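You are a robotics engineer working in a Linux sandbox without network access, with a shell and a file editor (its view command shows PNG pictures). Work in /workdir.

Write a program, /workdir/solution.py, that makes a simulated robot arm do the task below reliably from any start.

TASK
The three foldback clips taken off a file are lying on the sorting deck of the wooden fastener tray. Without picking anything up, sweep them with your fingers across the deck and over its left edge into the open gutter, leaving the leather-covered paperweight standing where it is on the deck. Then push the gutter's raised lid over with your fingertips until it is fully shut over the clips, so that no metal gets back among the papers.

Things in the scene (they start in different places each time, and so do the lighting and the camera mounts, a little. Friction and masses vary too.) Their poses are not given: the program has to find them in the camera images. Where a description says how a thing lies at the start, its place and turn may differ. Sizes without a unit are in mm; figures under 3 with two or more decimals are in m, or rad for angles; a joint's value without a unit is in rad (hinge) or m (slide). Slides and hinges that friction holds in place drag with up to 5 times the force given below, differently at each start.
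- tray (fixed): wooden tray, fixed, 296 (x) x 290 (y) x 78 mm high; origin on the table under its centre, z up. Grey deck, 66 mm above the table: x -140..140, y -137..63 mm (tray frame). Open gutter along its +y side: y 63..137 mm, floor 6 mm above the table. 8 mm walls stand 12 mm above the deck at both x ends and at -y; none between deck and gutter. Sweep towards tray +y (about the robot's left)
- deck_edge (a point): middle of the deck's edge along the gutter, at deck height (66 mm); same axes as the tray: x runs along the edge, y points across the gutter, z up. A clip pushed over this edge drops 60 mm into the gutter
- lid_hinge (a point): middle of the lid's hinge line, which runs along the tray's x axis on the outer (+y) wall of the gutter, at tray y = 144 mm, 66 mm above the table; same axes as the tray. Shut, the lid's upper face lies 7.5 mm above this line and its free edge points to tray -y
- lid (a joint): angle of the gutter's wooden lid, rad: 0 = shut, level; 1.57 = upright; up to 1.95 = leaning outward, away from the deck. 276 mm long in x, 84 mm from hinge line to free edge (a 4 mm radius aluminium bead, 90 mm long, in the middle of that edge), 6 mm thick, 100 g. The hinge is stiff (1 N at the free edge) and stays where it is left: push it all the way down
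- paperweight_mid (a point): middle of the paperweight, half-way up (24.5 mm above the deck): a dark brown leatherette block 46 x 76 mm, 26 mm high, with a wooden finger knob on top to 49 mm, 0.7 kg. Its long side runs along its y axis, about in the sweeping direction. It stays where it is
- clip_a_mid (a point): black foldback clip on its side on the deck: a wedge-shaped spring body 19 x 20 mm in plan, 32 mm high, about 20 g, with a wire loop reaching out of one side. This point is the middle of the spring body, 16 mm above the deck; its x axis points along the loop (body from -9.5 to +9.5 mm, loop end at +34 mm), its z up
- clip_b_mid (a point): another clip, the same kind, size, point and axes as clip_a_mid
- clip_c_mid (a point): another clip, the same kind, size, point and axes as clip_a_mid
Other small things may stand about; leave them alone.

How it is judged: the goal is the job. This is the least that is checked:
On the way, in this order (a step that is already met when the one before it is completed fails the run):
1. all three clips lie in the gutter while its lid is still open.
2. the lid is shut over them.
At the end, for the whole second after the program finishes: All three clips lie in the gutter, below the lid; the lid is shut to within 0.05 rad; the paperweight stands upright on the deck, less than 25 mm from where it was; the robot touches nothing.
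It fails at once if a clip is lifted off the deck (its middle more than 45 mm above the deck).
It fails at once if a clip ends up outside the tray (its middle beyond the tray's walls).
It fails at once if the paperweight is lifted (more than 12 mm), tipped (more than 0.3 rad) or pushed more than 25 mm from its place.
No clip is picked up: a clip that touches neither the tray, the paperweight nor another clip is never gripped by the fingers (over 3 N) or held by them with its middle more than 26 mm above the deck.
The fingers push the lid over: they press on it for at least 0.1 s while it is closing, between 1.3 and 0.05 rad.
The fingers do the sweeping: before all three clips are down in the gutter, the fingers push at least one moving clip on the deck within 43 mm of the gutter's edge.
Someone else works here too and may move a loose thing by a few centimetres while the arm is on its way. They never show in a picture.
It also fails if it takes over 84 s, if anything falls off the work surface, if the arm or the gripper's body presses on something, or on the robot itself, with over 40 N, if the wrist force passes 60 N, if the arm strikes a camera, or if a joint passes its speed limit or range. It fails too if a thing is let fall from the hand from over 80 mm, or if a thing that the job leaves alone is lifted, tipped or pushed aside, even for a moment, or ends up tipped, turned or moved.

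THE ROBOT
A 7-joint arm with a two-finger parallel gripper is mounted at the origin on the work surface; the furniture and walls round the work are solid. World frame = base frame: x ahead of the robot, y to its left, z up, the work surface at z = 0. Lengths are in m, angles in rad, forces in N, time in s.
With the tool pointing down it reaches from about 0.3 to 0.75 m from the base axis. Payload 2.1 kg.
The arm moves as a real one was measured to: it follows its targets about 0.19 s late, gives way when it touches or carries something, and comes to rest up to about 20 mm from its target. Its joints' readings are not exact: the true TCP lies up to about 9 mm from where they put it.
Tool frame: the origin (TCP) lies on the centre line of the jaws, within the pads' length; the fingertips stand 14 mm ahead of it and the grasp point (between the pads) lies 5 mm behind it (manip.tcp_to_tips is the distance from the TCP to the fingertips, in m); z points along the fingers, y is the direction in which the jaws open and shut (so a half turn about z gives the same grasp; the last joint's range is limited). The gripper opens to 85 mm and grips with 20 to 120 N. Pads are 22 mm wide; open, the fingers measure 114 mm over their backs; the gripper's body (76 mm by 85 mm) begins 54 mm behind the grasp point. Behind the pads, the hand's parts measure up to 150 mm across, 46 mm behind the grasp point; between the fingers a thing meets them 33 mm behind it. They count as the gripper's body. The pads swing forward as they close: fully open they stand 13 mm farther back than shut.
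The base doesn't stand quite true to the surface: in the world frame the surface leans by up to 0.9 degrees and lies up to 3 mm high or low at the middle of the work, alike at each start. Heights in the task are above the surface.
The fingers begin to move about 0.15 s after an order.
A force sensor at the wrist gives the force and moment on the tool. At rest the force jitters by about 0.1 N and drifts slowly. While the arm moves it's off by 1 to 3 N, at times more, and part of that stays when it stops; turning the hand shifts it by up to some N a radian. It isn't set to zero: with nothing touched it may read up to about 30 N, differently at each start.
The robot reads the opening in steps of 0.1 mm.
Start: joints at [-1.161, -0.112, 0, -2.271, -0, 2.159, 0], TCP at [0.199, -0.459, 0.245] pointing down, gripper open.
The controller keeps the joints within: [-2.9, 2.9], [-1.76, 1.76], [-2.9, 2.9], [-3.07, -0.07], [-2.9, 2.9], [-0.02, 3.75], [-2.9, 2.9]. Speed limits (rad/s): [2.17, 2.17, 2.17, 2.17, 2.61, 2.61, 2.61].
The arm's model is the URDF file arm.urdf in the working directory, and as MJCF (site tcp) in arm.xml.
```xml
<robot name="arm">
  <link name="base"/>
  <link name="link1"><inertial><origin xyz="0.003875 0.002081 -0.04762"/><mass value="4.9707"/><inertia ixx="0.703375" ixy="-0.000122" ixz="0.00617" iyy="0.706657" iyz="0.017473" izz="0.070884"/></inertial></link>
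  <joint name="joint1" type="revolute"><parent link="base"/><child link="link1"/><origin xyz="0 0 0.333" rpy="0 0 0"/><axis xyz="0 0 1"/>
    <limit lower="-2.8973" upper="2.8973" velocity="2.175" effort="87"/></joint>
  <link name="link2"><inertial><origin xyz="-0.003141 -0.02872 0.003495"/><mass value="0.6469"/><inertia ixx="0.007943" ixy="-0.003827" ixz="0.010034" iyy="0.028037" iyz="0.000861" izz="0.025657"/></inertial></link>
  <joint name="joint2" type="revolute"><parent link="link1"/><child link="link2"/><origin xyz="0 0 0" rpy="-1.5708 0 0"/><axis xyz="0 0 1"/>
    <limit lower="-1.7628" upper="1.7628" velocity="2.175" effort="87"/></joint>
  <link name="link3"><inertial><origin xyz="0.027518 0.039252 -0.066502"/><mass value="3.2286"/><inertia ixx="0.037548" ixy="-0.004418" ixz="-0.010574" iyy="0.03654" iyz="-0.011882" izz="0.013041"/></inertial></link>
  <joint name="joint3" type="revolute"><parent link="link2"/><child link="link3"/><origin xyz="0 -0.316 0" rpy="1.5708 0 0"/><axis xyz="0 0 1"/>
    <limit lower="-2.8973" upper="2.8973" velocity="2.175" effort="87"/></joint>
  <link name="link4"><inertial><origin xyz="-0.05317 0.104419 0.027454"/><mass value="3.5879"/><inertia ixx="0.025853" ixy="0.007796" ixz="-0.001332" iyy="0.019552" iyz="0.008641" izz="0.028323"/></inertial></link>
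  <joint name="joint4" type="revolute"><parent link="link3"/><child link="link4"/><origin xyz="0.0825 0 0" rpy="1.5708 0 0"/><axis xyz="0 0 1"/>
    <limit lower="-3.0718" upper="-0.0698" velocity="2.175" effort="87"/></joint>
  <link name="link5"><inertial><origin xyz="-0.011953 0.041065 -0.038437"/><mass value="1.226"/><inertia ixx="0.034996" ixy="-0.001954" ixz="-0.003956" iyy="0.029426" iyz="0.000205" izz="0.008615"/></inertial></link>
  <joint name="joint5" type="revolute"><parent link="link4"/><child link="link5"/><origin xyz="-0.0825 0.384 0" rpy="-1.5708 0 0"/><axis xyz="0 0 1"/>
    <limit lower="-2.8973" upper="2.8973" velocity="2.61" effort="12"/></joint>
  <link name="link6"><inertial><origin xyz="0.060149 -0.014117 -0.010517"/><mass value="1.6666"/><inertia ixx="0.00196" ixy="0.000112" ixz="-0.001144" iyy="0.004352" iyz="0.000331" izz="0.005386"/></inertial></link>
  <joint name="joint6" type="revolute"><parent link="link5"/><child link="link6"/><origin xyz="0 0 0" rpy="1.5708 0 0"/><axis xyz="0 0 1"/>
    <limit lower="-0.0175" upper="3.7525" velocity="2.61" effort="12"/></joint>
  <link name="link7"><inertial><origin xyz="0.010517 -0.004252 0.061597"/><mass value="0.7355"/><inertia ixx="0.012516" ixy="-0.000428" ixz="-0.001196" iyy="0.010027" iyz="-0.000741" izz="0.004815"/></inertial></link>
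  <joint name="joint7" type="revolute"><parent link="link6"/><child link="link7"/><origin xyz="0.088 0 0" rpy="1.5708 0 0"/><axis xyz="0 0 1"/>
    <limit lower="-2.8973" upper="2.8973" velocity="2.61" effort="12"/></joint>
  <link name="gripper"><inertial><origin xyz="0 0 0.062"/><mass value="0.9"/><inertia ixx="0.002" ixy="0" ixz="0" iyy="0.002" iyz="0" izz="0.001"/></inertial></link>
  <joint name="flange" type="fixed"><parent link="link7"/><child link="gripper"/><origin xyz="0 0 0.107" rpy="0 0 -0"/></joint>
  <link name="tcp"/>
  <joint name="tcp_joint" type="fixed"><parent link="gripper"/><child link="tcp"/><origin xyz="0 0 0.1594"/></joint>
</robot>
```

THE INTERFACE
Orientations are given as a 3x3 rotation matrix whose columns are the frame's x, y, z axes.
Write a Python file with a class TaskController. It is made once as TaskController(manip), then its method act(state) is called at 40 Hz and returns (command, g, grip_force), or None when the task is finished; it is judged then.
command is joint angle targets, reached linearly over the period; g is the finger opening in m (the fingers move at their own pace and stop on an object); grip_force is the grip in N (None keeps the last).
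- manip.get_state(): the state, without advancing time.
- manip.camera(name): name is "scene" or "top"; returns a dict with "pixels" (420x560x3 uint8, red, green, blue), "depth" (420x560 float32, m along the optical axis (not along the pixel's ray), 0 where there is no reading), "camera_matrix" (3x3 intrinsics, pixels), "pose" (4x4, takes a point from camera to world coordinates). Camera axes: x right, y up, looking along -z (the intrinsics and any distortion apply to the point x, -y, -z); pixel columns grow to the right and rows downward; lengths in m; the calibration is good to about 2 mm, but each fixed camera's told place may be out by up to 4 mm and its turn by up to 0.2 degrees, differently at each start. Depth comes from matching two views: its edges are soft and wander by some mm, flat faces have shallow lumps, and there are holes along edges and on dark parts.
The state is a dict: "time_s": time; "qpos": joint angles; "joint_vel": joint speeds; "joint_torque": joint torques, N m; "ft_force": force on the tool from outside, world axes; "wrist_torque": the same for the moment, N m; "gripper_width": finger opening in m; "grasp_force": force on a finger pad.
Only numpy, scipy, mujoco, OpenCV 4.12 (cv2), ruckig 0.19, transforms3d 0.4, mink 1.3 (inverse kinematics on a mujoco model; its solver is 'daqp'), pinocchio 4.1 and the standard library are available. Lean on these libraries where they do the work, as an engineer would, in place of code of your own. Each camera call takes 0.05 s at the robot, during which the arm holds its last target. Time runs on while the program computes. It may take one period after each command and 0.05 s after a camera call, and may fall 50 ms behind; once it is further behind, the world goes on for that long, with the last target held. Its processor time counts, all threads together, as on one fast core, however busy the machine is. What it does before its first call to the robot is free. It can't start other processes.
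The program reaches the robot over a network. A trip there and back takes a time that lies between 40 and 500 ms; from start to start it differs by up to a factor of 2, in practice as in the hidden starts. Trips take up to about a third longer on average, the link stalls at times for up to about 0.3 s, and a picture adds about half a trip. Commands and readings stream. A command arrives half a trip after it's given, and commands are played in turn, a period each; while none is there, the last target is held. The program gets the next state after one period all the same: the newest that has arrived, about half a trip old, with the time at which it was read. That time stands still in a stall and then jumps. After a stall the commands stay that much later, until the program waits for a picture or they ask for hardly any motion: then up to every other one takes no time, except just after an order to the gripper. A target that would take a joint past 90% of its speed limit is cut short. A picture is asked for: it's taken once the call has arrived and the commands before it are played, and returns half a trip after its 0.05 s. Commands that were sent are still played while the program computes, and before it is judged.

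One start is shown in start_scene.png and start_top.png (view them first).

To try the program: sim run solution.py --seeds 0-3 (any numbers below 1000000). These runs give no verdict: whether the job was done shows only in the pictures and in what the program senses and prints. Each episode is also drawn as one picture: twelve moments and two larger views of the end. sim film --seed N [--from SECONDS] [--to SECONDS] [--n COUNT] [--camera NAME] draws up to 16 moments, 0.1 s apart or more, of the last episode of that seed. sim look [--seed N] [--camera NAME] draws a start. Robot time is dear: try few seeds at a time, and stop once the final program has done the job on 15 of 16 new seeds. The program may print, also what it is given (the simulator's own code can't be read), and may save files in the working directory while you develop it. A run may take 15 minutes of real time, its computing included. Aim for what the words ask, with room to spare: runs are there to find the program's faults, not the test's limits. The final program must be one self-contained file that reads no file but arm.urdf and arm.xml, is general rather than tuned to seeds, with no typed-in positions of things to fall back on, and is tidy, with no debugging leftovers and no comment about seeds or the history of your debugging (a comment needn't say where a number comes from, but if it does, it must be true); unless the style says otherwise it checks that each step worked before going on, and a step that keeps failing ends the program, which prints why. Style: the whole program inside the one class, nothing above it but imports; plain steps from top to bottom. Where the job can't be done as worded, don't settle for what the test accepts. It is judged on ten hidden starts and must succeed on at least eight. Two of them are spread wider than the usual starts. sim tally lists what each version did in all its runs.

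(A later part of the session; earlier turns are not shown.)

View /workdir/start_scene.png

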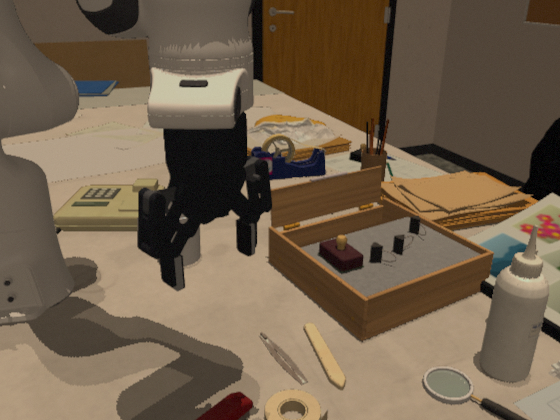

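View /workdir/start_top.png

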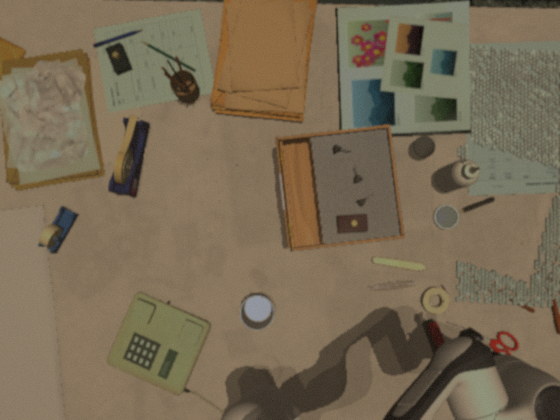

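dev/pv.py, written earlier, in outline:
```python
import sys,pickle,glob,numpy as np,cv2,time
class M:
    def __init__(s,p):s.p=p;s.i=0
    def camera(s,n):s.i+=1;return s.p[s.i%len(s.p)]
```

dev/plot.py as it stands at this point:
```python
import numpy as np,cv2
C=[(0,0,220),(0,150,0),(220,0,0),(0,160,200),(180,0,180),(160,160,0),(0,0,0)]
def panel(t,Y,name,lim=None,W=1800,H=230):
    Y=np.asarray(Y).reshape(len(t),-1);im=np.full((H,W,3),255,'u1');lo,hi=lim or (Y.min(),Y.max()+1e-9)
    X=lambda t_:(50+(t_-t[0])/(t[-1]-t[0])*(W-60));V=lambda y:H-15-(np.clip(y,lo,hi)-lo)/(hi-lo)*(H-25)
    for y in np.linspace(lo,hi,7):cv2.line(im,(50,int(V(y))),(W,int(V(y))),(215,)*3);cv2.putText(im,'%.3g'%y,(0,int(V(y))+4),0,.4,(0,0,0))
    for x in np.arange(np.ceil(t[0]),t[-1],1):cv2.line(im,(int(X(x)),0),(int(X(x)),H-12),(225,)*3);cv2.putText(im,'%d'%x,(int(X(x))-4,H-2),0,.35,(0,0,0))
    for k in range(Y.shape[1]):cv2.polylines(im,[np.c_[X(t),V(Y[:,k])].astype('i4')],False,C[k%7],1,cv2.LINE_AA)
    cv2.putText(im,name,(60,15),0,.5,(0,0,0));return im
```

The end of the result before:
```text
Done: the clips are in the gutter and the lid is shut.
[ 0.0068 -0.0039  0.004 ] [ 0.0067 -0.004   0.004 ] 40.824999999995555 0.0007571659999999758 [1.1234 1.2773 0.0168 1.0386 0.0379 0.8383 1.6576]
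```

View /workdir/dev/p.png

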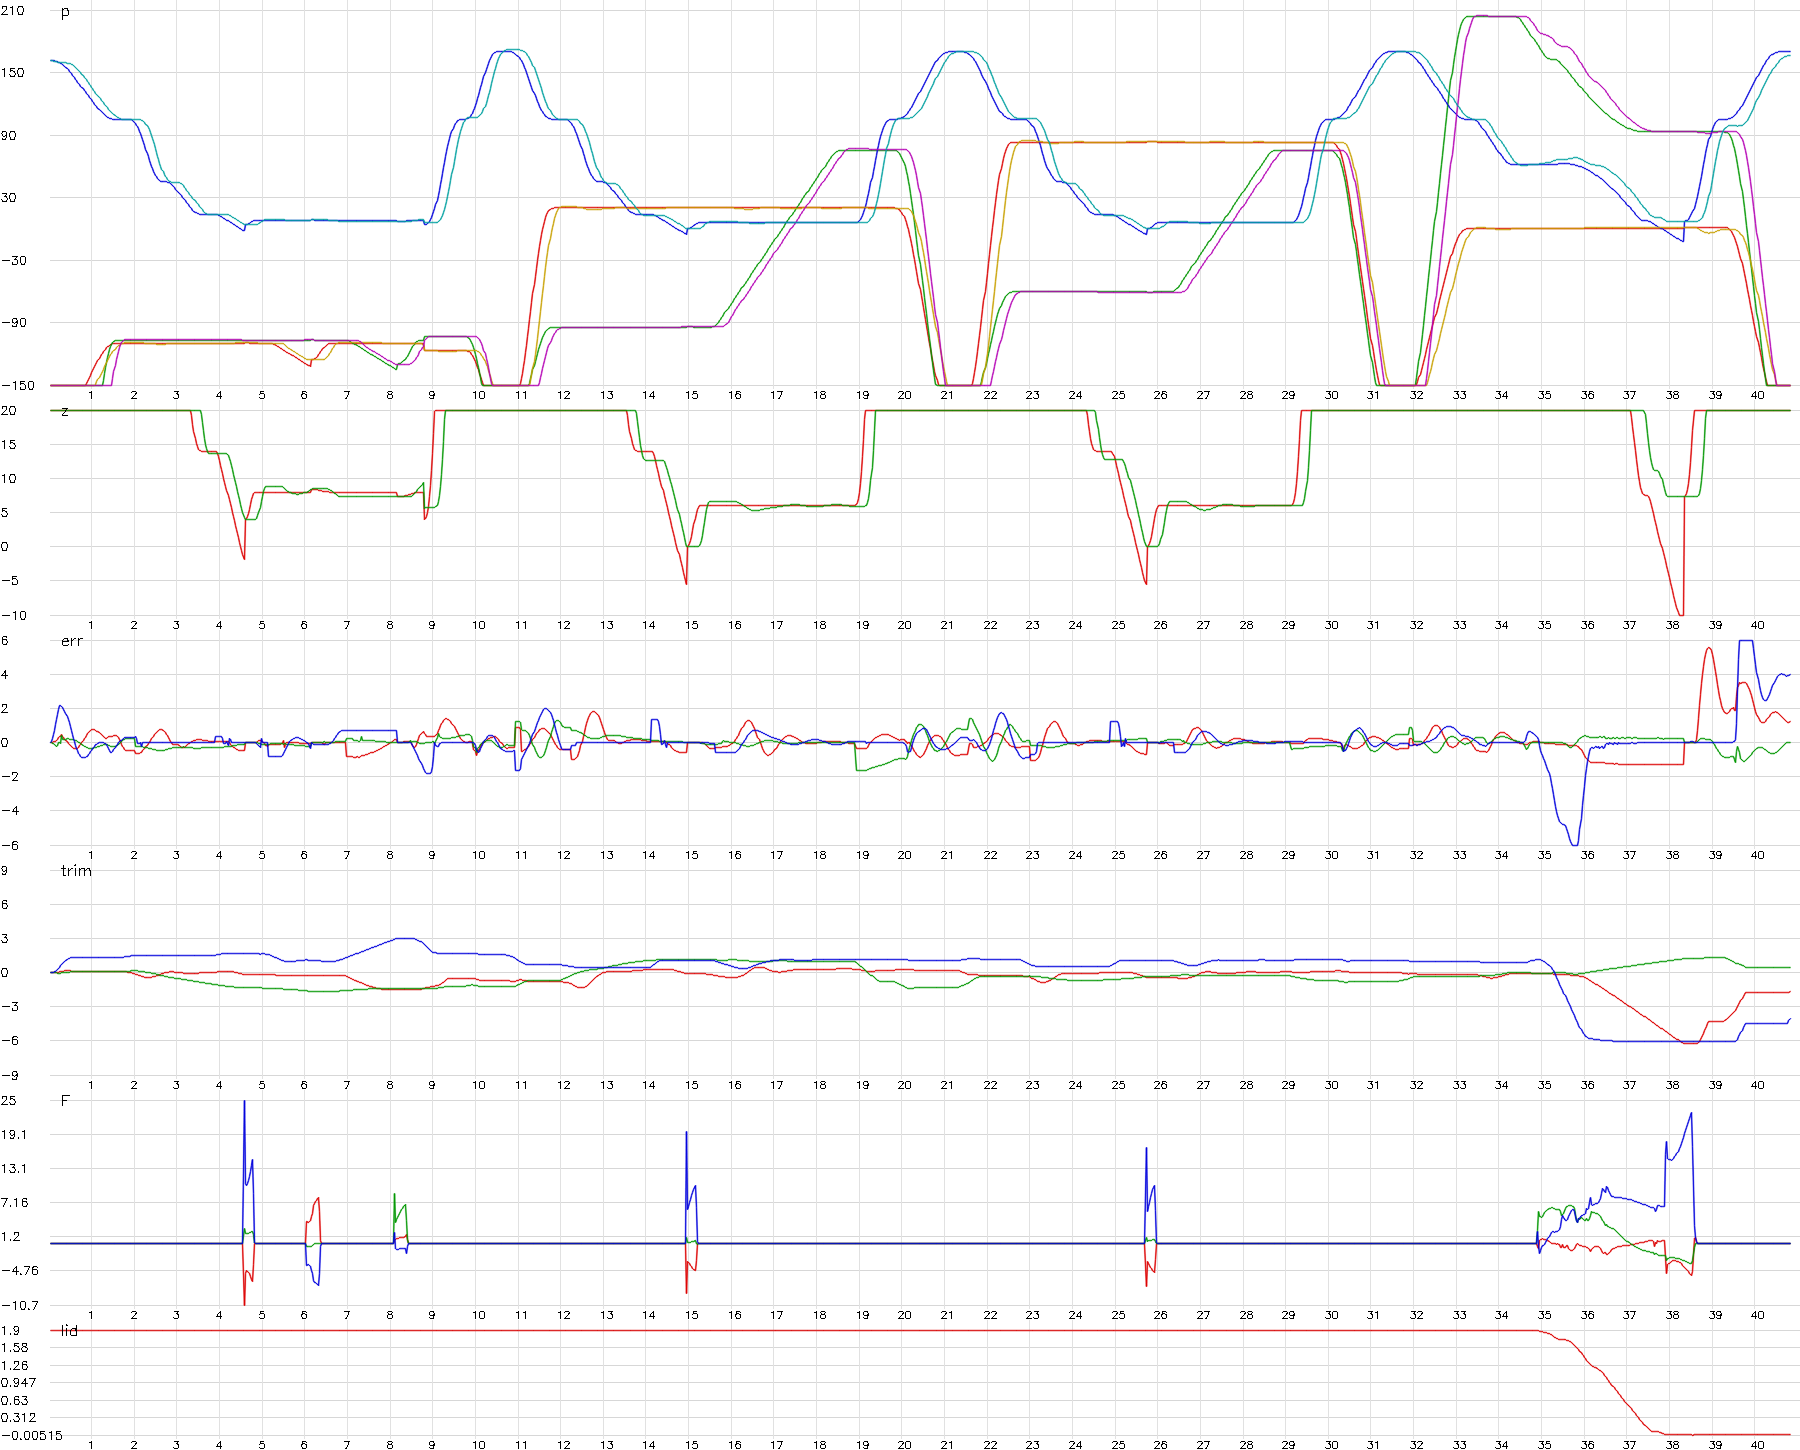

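```bash
cd /workdir; cat > dev/wrap.txt <<'E'

import pickle, time as _t
Base=TaskController
class Rec:
    def __init__(s,m,o):s.m=m;s.o=o;s.tcp_to_tips=m.tcp_to_tips;s.pics=[]
    def camera(s,n):
        p=s.m.camera(n);s.pics.append((s.o.state['time_s'],n,p));return p
class TaskController(Base):
    def __init__(s,m):
        super().__init__(Rec(m,s));s.L=[];s.S=[];np.set_printoptions(precision=1,suppress=True,linewidth=200)
    def survey(s):
        super().survey();print('%.1f'%s.state['time_s'],'w',s.weight_place*1e3,'clips',np.ravel(s.clips)*1e3,'lid %.3f'%s.lid_angle());s.S.append([s.state['time_s'],s.tray.copy(),None,len(s.manip.pics)])
    def plan_stroke(s):
        k=super().plan_stroke();s.S[-1][2]=(k.score,tuple(k.pusher),*k[2:]);print('   stroke',k.pusher.opening,np.degrees(k.heading).round(),k.start*1e3,k.end*1e3);return k
    def touch(s,d,r):
        p=yield from super().touch(d,r);print('   touch',d,None if p is None else p*1e3);return p
    def feel_corner(s):
        print('tray',s.tray[:3,3]*1e3,np.degrees(np.arctan2(s.tray[1,0],s.tray[0,0])).round(1))
        yield from super().feel_corner();print('arm_error',s.arm_error*1e3)
    def act(s,st):
        r=super().act(st)
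        if r is None:pickle.dump(dict(L=np.array(s.L),S=s.S,pics=s.manip.pics),open('/workdir/data/r%d.pkl'%_t.time_ns(),'wb'))
        else:s.L.append(np.r_[st['time_s'],s.place,s.fingertips(),getattr(s,'error',np.zeros(3)),s.trim,st['ft_force'],st['gripper_width'],st['grasp_force']])
        return r
E
cat > dev/go.sh <<'E'
cd /workdir; cat solution.py dev/wrap.txt > dev/logged.py; mkdir -p data/old; mv data/r*.pkl data/old/ 2>/dev/null; sim run dev/logged.py --seeds $1
E
cat > dev/pr.py <<'E'
import sys,pickle,glob,numpy as np,cv2
from pv import *
from plot import panel
rows=[]
for i,f in enumerate(sorted(glob.glob('data/r*.pkl'))):
    D=pickle.load(open(f,'rb'));L=D['L'];t=L[:,0];print(i,f,D['S'][0][1][:3,3])
    cv2.imwrite('dev/p%d.png'%i,np.vstack([panel(t,L[:,1:7]*1e3,'p',(-150,210),H=400),panel(t,L[:,[3,6]]*1e3,'z',(-10,20)),panel(t,L[:,7:10]*1e3,'err',(-6,6)),panel(t,L[:,10:13]*1e3,'trim',(-9,9),H=130),panel(t,L[:,13:16]-L[0,13:16],'F',(-12,24)),panel(t,L[:,16:18]*[1e3,1],'grip',(0,30),H=130)]))
    r=[]
    for tt,tray,k,n in D['S']:
        c=T(M([p for _,nm,p in D['pics'][:n] if nm=='top'][-2:]));c.tray=tray;c.survey()
        im=draw(c,k and T.Stroke(k[0],T.Pusher(*k[1]),*k[2:]))[110:];im=cv2.resize(im,None,fx=.6,fy=.6,interpolation=cv2.INTER_AREA);cv2.putText(im,'%d: %.1f'%(i,tt),(5,15),0,.5,(0,0,0));r.append(im)
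    rows.append(np.hstack(r))
W=max(r.shape[1] for r in rows);rows=[np.pad(r,((0,0),(0,W-r.shape[1]),(0,0))) for r in rows]
for k in range(0,len(rows),4):cv2.imwrite('dev/h%d.png'%(k//4),np.vstack(rows[k:k+4]))
E
bash dev/go.sh 0-2; python dev/pr.py
```

View /workdir/dev/h0.png

View /workdir/dev/p0.png

```text
seed 0: ran (61.74 s, 0.14 s of it while the program computed)
  peaks (forces smoothed over 0.04 s; joint_speed as a share of its limit): {'wrist_N': 23.78, 'joint_speed': 0.64}
  printed:
    tray [ 531.7 -160.7   70. ] -11.3
    0.0 w [-90.    8.8] clips [-19.1 -30.1  99.9 -48.9  38.5 -21.9] lid 1.571
       touch [0, 0, -1] [-109.5 -107.4    4.2]
       touch [np.float64(-1.0), 0, 0] [-132.5 -106.8    9.5]
       touch [0, -1, 0] [-110.  -131.2    7.9]
    arm_error [-0.  -5.2  4.2]
    11.9 w [-90.    8.6] clips [100.  -49.  -19.2 -30.1  38.1 -22.7] lid 1.571
       stroke 0.014 90.0 [ 100. -106.] [100.  75.]
       touch [0, 0, -1] [ 100.7 -106.1    4.3]
    24.5 w [-90.4   8.5] clips [-19.1 -30.3  38.6 -21.2] lid 1.571
       stroke 0.014 90.0 [-19.1 -87.3] [-19.1  75. ]
       touch [0, 0, -1] [-20.1 -87.5   1.8]
    37.5 w [-90.3   8.7] clips [ 38.2 -22.5] lid 1.571
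       stroke 0.014 90.0 [ 38.2 -79.5] [38.2 75. ]
       touch [0, 0, -1] [ 39.  -79.6   2.7]
    50.3 w [-90.1   8.7] clips [] lid 1.571
    60.0 w [-90.1   8.9] clips [] lid -0.026
    Done: the clips are in the gutter and the lid is shut.
seed 1: ran (61.44 s, 0.06 s of it while the program computed)
  peaks (forces smoothed over 0.04 s; joint_speed as a share of its limit): {'wrist_N': 22.01, 'joint_speed': 0.65}
  printed:
    tray [580.1 113.9  65.5] 10.3
    0.0 w [ 25.9 -36.5] clips [  87.4  -24.9  -41.7  -50.8 -111.    -3.5] lid 1.571
       touch [0, 0, -1] [-109.4 -107.2    6.5]
       touch [np.float64(-1.0), 0, 0] [-128.6 -107.1   11.8]
       touch [0, -1, 0] [-110.  -134.8   10.5]
    arm_error [ 3.9 -8.8  6.5]
    12.4 w [ 26.  -36.6] clips [  87.8  -24.8  -41.2  -51.1 -111.1   -3.2] lid 1.571
       stroke 0.014 90.0 [ 87.8 -81.8] [87.8 75. ]
       touch [0, 0, -1] [ 88.6 -81.8   2.8]
    24.8 w [ 25.7 -36.7] clips [ -41.6  -50.4 -111.2   -3.3] lid 1.571
       stroke 0.014 90.0 [ -41.6 -107.4] [-41.6  75. ]
       touch [0, 0, -1] [ -40.6 -107.6    1.4]
    37.9 w [ 25.7 -36.5] clips [-110.8   -3.5] lid 1.571
       stroke 0.014 90.0 [-108.8  -60.5] [-108.8   75. ]
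       touch [0, 0, -1] [-109.   -60.5   -0.4]
    49.3 w [ 26.  -36.5] clips [] lid 1.571
    59.7 w [ 25.7 -36.2] clips [] lid 0.001
    Done: the clips are in the gutter and the lid is shut.
seed 2: ran (59.95 s, 0.12 s of it while the program computed)
  peaks (forces smoothed over 0.04 s; joint_speed as a share of its limit): {'wrist_N': 22.63, 'joint_speed': 0.63}
  printed:
    tray [478.   24.8  70. ] -9.4
    0.0 w [-91.4   1.6] clips [ 19.5 -37.1  83.1  -3.5 -23.9 -34. ] lid 1.571
       touch [0, 0, -1] [-109.  -107.2    0.7]
       touch [np.float64(-1.0), 0, 0] [-132.3 -106.1    6.2]
       touch [0, -1, 0] [-109.4 -129.5    3.4]
    arm_error [ 0.2 -3.5  0.7]
    12.4 w [-91.5   1.5] clips [ 83.   -3.9  19.1 -35.3 -23.9 -33.9] lid 1.571
       stroke 0.014 90.0 [ 83.  -60.9] [83. 75.]
       touch [0, 0, -1] [ 83.7 -61.1   3.1]
    24.7 w [-91.4   1.8] clips [ 19.3 -35.6 -24.  -34.4] lid 1.571
       stroke 0.014 90.0 [ 19.3 -92.6] [19.3 75. ]
       touch [0, 0, -1] [ 20.3 -92.6   2.4]
    36.5 w [-91.5   1.6] clips [-24.  -34.6] lid 1.571
       stroke 0.014 90.0 [-24.  -91.6] [-24.  75.]
       touch [0, 0, -1] [-24.  -92.2   1.5]
    48.3 w [-91.4   1.7] clips [] lid 1.571
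    58.0 w [-91.4   1.8] clips [] lid -0.023
    Done: the clips are in the gutter and the lid is shut.
seed 0 drawn, picture: /workdir/pics/film_13_0.png
seed 1 drawn, picture: /workdir/pics/film_13_1.png
seed 2 drawn, picture: /workdir/pics/film_13_2.png
3 run
0 data/r1799221078143466613.pkl [0.5801 0.1139 0.0655]
1 data/r1799221078592864784.pkl [ 0.5317 -0.1607  0.07  ]
2 data/r1799221079542651614.pkl [0.478  0.0248 0.07  ]
```

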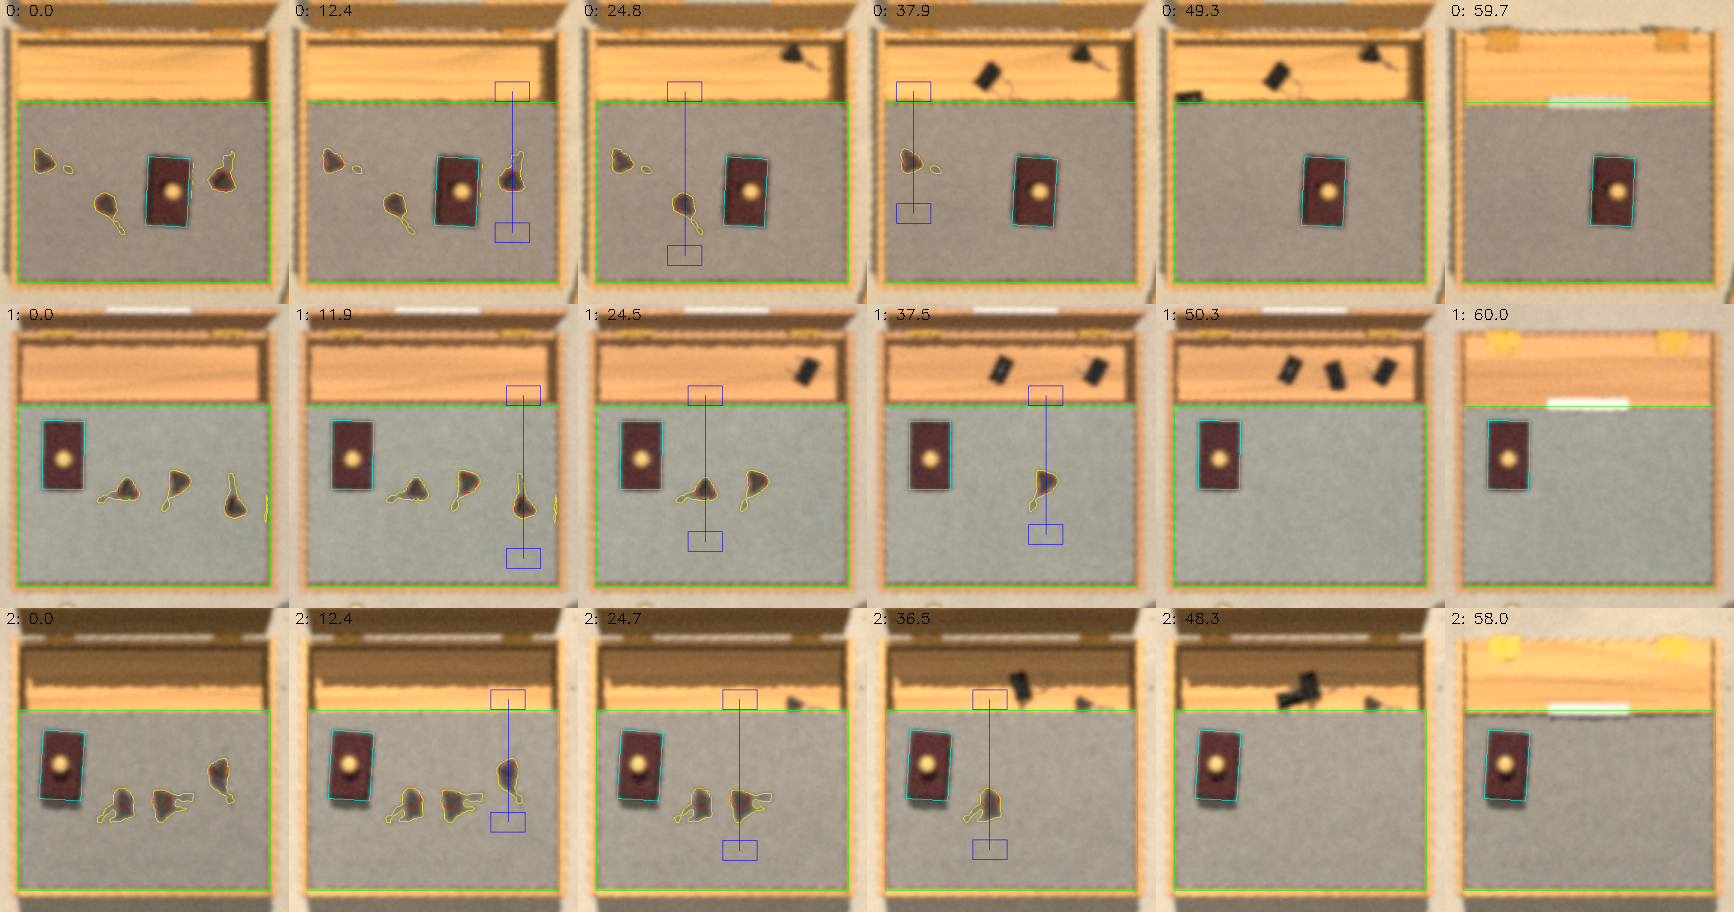

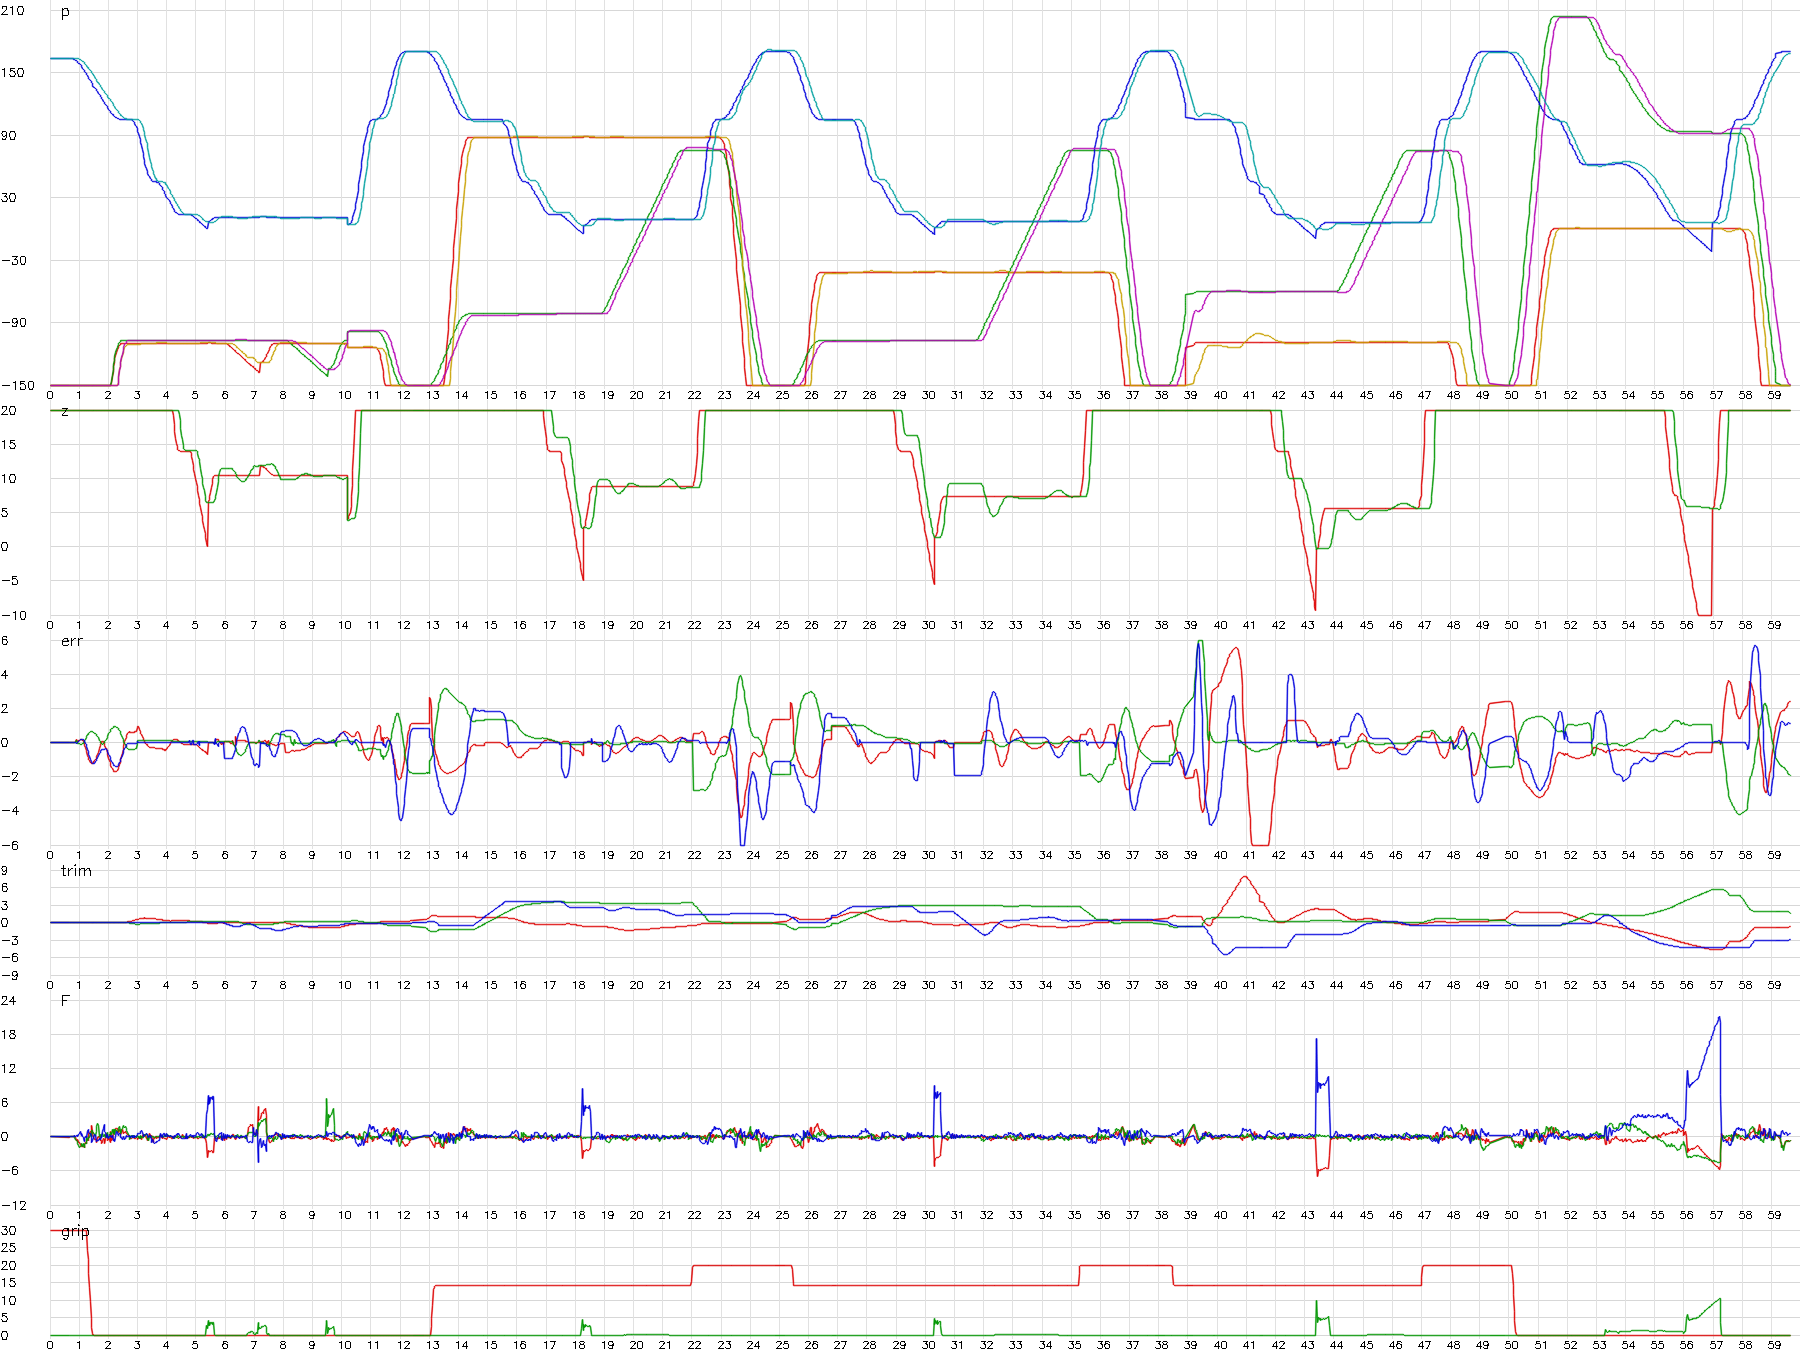

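```bash
cd /workdir; cat > dev/t.py <<'E'
import pickle,glob,numpy as np
np.set_printoptions(precision=1,suppress=True,linewidth=200)
for f in sorted(glob.glob('data/r*.pkl'))[:3]:
    L=pickle.load(open(f,'rb'))['L'];i=np.argmin(np.where((L[:,0]>5)&(L[:,0]<9),L[:,1],9));j=np.argmin(np.where((L[:,0]>7)&(L[:,0]<10),L[:,2],9))
    for a,b in((i-22,i+14),(j-10,j+12)):
        for l in L[a:b:2]:print('%.2f'%l[0],l[4:7]*1e3,l[13:16]-L[a,13:16],l[16:]*[1e3,1])
        print()
E
python dev/t.py; sim film --seed 1 --from 5 --to 60 --n 12 --camera scene
```

```text
6.63 [-119.5 -106.4    9.6] [0. 0. 0.] [0. 0.]
6.68 [-120.7 -106.5    9.7] [-0.4 -0.2 -0. ] [0. 0.]
6.74 [-122.1 -106.7    9.9] [-0.1 -0.2  0.2] [0. 0.]
6.78 [-123.1 -106.8   10.1] [ 0.2  0.4 -0.9] [-0.   0.5]
6.82 [-123.3 -106.9   10.4] [ 1.6  0.8 -1.1] [-0.   0.7]
6.88 [-123.6 -107.    11. ] [ 2.1  0.7 -1. ] [-0.   0.9]
6.93 [-123.7 -107.    11.4] [ 2.1  0.7 -1.1] [-0.  1.]
6.98 [-124.2 -107.    11.7] [0.9 0.3 0.8] [-0.   0.4]
7.04 [-125.9 -107.    11.8] [0.5 0.3 0.2] [-0.   0.1]
7.08 [-127.1 -107.    11.7] [0.7 0.3 1.3] [-0.   0.6]
7.13 [-128.8 -107.1   11.8] [ 5.2  2.5 -4.5] [-0.   3.5]
7.18 [-128.7 -107.1   11.8] [ 3.   2.2 -0.7] [-0.   2.1]
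7.24 [-128.7 -107.1   11.9] [ 3.8  2.8 -1.7] [-0.   2.3]
7.28 [-128.7 -107.1   11.9] [ 4.2  2.6 -1.5] [-0.   2.4]
7.33 [-128.7 -107.1   11.9] [ 4.4  3.  -1.2] [-0.   2.5]
7.38 [-128.7 -107.    11.9] [ 5.   3.2 -1.3] [-0.   2.9]
7.43 [-128.4 -107.    12. ] [ 0.7  0.9 -1. ] [-0.   0.8]
7.47 [-128.3 -106.9   12. ] [-0.4 -0.2  0. ] [-0.   0.3]

9.26 [-109.9 -129.6   10.3] [0. 0. 0.] [0. 0.]
9.31 [-109.9 -130.9   10.3] [-0.   0.  -0.2] [0. 0.]
9.36 [-109.9 -132.1   10.3] [-0.2 -0.3 -0.1] [0. 0.]
9.40 [-109.9 -133.2   10.4] [-0.2 -0.  -0.4] [0. 0.]
9.47 [-109.9 -134.8   10.5] [-0.4  5.   0.3] [0.  3.5]
9.51 [-109.9 -134.7   10.5] [-0.4  1.6 -0.1] [0.  0.4]
9.56 [-110.  -134.8   10.5] [-0.3  3.7  0.5] [-0.   2.1]
9.61 [-110.  -134.8   10.5] [-0.6  3.5  0.4] [-0.   1.9]
9.66 [-110.  -134.9   10.5] [-0.7  3.6  0.4] [-0.   1.9]
9.71 [-110.  -134.9   10.5] [-0.7  4.7  0.6] [-0.   2.4]
9.77 [-110.  -134.5   10.4] [ 0.3 -0.4  0.2] [-0.  0.]

6.17 [-123.1 -106.4    8.1] [0. 0. 0.] [0. 0.]
6.22 [-124.3 -106.6    8.3] [ 0.1 -0.4 -0. ] [0. 0.]
6.28 [-125.7 -106.8    8.5] [-0.1 -0.  -0.2] [0. 0.]
6.32 [-126.8 -106.8    8.6] [-0.1 -0.1  0.1] [0. 0.]
6.37 [-127.6 -106.9    8.8] [ 2.7  0.1 -1.5] [-0.   1.2]
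6.41 [-127.6 -107.     9. ] [ 2.  -0.  -0.7] [-0.   0.7]
6.47 [-127.9 -106.9    9.3] [ 1.2 -0.2  1.1] [-0.   0.6]
6.52 [-128.9 -106.8    9.5] [ 0.3 -0.3  0.1] [-0.  0.]
6.57 [-130.4 -106.7    9.4] [ 0.6 -0.3  0.5] [-0.   0.6]
6.62 [-131.8 -106.7    9.4] [0.7 0.1 0.4] [-0.   0.2]
6.67 [-132.6 -106.8    9.5] [ 5.   0.8 -3.1] [-0.   2.1]
6.72 [-132.5 -106.8    9.4] [3.9 1.3 0.7] [-0.   1.9]
6.78 [-132.6 -106.7    9.5] [ 5.1  0.7 -2.2] [-0.   2.4]
6.83 [-132.6 -106.7    9.4] [ 5.2  1.  -0.6] [-0.   2.4]
6.88 [-132.6 -106.7    9.5] [ 6.   0.7 -1.8] [-0.   2.8]
6.92 [-132.6 -106.6    9.5] [ 5.   0.3 -2.2] [-0.   2.7]
6.97 [-132.1 -106.6    9.6] [-0.3  0.3  0.1] [-0.  0.]
7.03 [-131.7 -106.4    9.6] [-0.5  0.2 -0.3] [0. 0.]

8.85 [-109.9 -130.2    7.9] [0. 0. 0.] [0. 0.]
8.90 [-110.  -131.1    7.9] [3.2 6.  1.8] [0.  4.1]
8.95 [-109.9 -130.9    7.9] [-0.   1.3  0.2] [-0.   0.7]
8.99 [-109.9 -131.1    7.9] [1.3 3.5 1.1] [0.  2.1]
9.05 [-110.  -131.1    7.9] [1.2 3.5 0.6] [0. 2.]
9.09 [-110.  -131.1    7.9] [1.1 3.8 0.9] [0.  2.1]
9.14 [-110.  -131.2    7.9] [1.5 4.7 1. ] [0.  2.5]
9.19 [-110.  -131.2    8. ] [1.7 5.2 1. ] [0.  2.9]
9.24 [-110.  -131.3    8. ] [1.8 6.  1.2] [0.  3.2]
9.29 [-110.  -131.2    8. ] [1.3 5.  1.2] [0. 3.]
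9.34 [-110.1 -130.6    7.8] [ 0.4 -0.4  0.3] [0. 0.]

6.95 [-121.  -106.2    4.2] [0. 0. 0.] [0. 0.]
7.00 [-122.2 -106.2    4.2] [ 0.2 -0.1  0.1] [0. 0.]
7.05 [-123.4 -106.2    4.2] [-0.1  0.1  0. ] [0. 0.]
7.10 [-124.6 -106.2    4.3] [-0.1 -0.   0.1] [0. 0.]
7.14 [-125.6 -106.2    4.4] [ 0.4 -0.   0.3] [0. 0.]
7.20 [-126.9 -106.2    4.5] [ 1.2 -0.3 -1.1] [-0.   0.7]
7.24 [-127.1 -106.2    5. ] [ 2.2 -0.5 -0.7] [-0.   0.8]
7.30 [-127.4 -106.2    5.7] [ 1.1 -0.3  1.4] [-0.   0.4]
7.35 [-128.1 -106.2    6.1] [-0.   0.   0.3] [-0.  0.]
7.40 [-129.7 -106.1    6. ] [-0.  -0.   0.1] [0. 0.]
7.45 [-131.2 -106.1    5.9] [ 0.7 -0.2  0.8] [-0.   0.5]
7.50 [-132.4 -106.1    6. ] [ 6.4 -1.  -7.2] [-0.   3.8]
7.55 [-132.3 -106.1    6.5] [ 5.8 -1.6 -5.4] [-0.   3.1]
7.59 [-132.4 -106.1    6.7] [ 5.9 -1.6 -5.2] [-0.   3.1]
7.64 [-132.4 -106.1    6.7] [ 6.9 -1.7 -6.4] [-0.   3.6]
7.70 [-132.4 -106.1    6.7] [ 7.  -1.4 -5.1] [-0.   3.6]
7.75 [-132.5 -106.1    6.7] [ 8.  -1.5 -7. ] [-0.   4.1]
7.80 [-132.3 -106.1    6.8] [ 4.8 -0.8 -5.3] [-0.   2.6]

9.55 [-109.6 -126.6    3.2] [0. 0. 0.] [0. 0.]
9.59 [-109.5 -127.6    3.2] [-0.2 -0.2  0.1] [0. 0.]
9.62 [-109.5 -128.3    3.3] [-0.2 -0.1  0. ] [0. 0.]
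9.62 [-109.5 -128.3    3.3] [-0.2 -0.1  0. ] [0. 0.]
9.75 [-109.4 -129.4    3.4] [-0.   4.2 -0.1] [-0.   2.1]
9.80 [-109.4 -129.4    3.4] [-0.1  4.4 -0. ] [-0.   2.1]
9.84 [-109.4 -129.5    3.4] [-0.1  5.5  0.2] [-0.   2.7]
9.90 [-109.4 -129.5    3.4] [0.  6.1 0.4] [-0.  3.]
9.95 [-109.4 -129.5    3.4] [0.2 7.  0.5] [-0.   3.5]
10.00 [-109.4 -129.6    3.4] [0.4 8.  0.9] [-0.  4.]
10.05 [-109.5 -129.6    3.3] [0.6 8.9 1.3] [-0.   4.4]

picture: /workdir/pics/part_0_1.png
```

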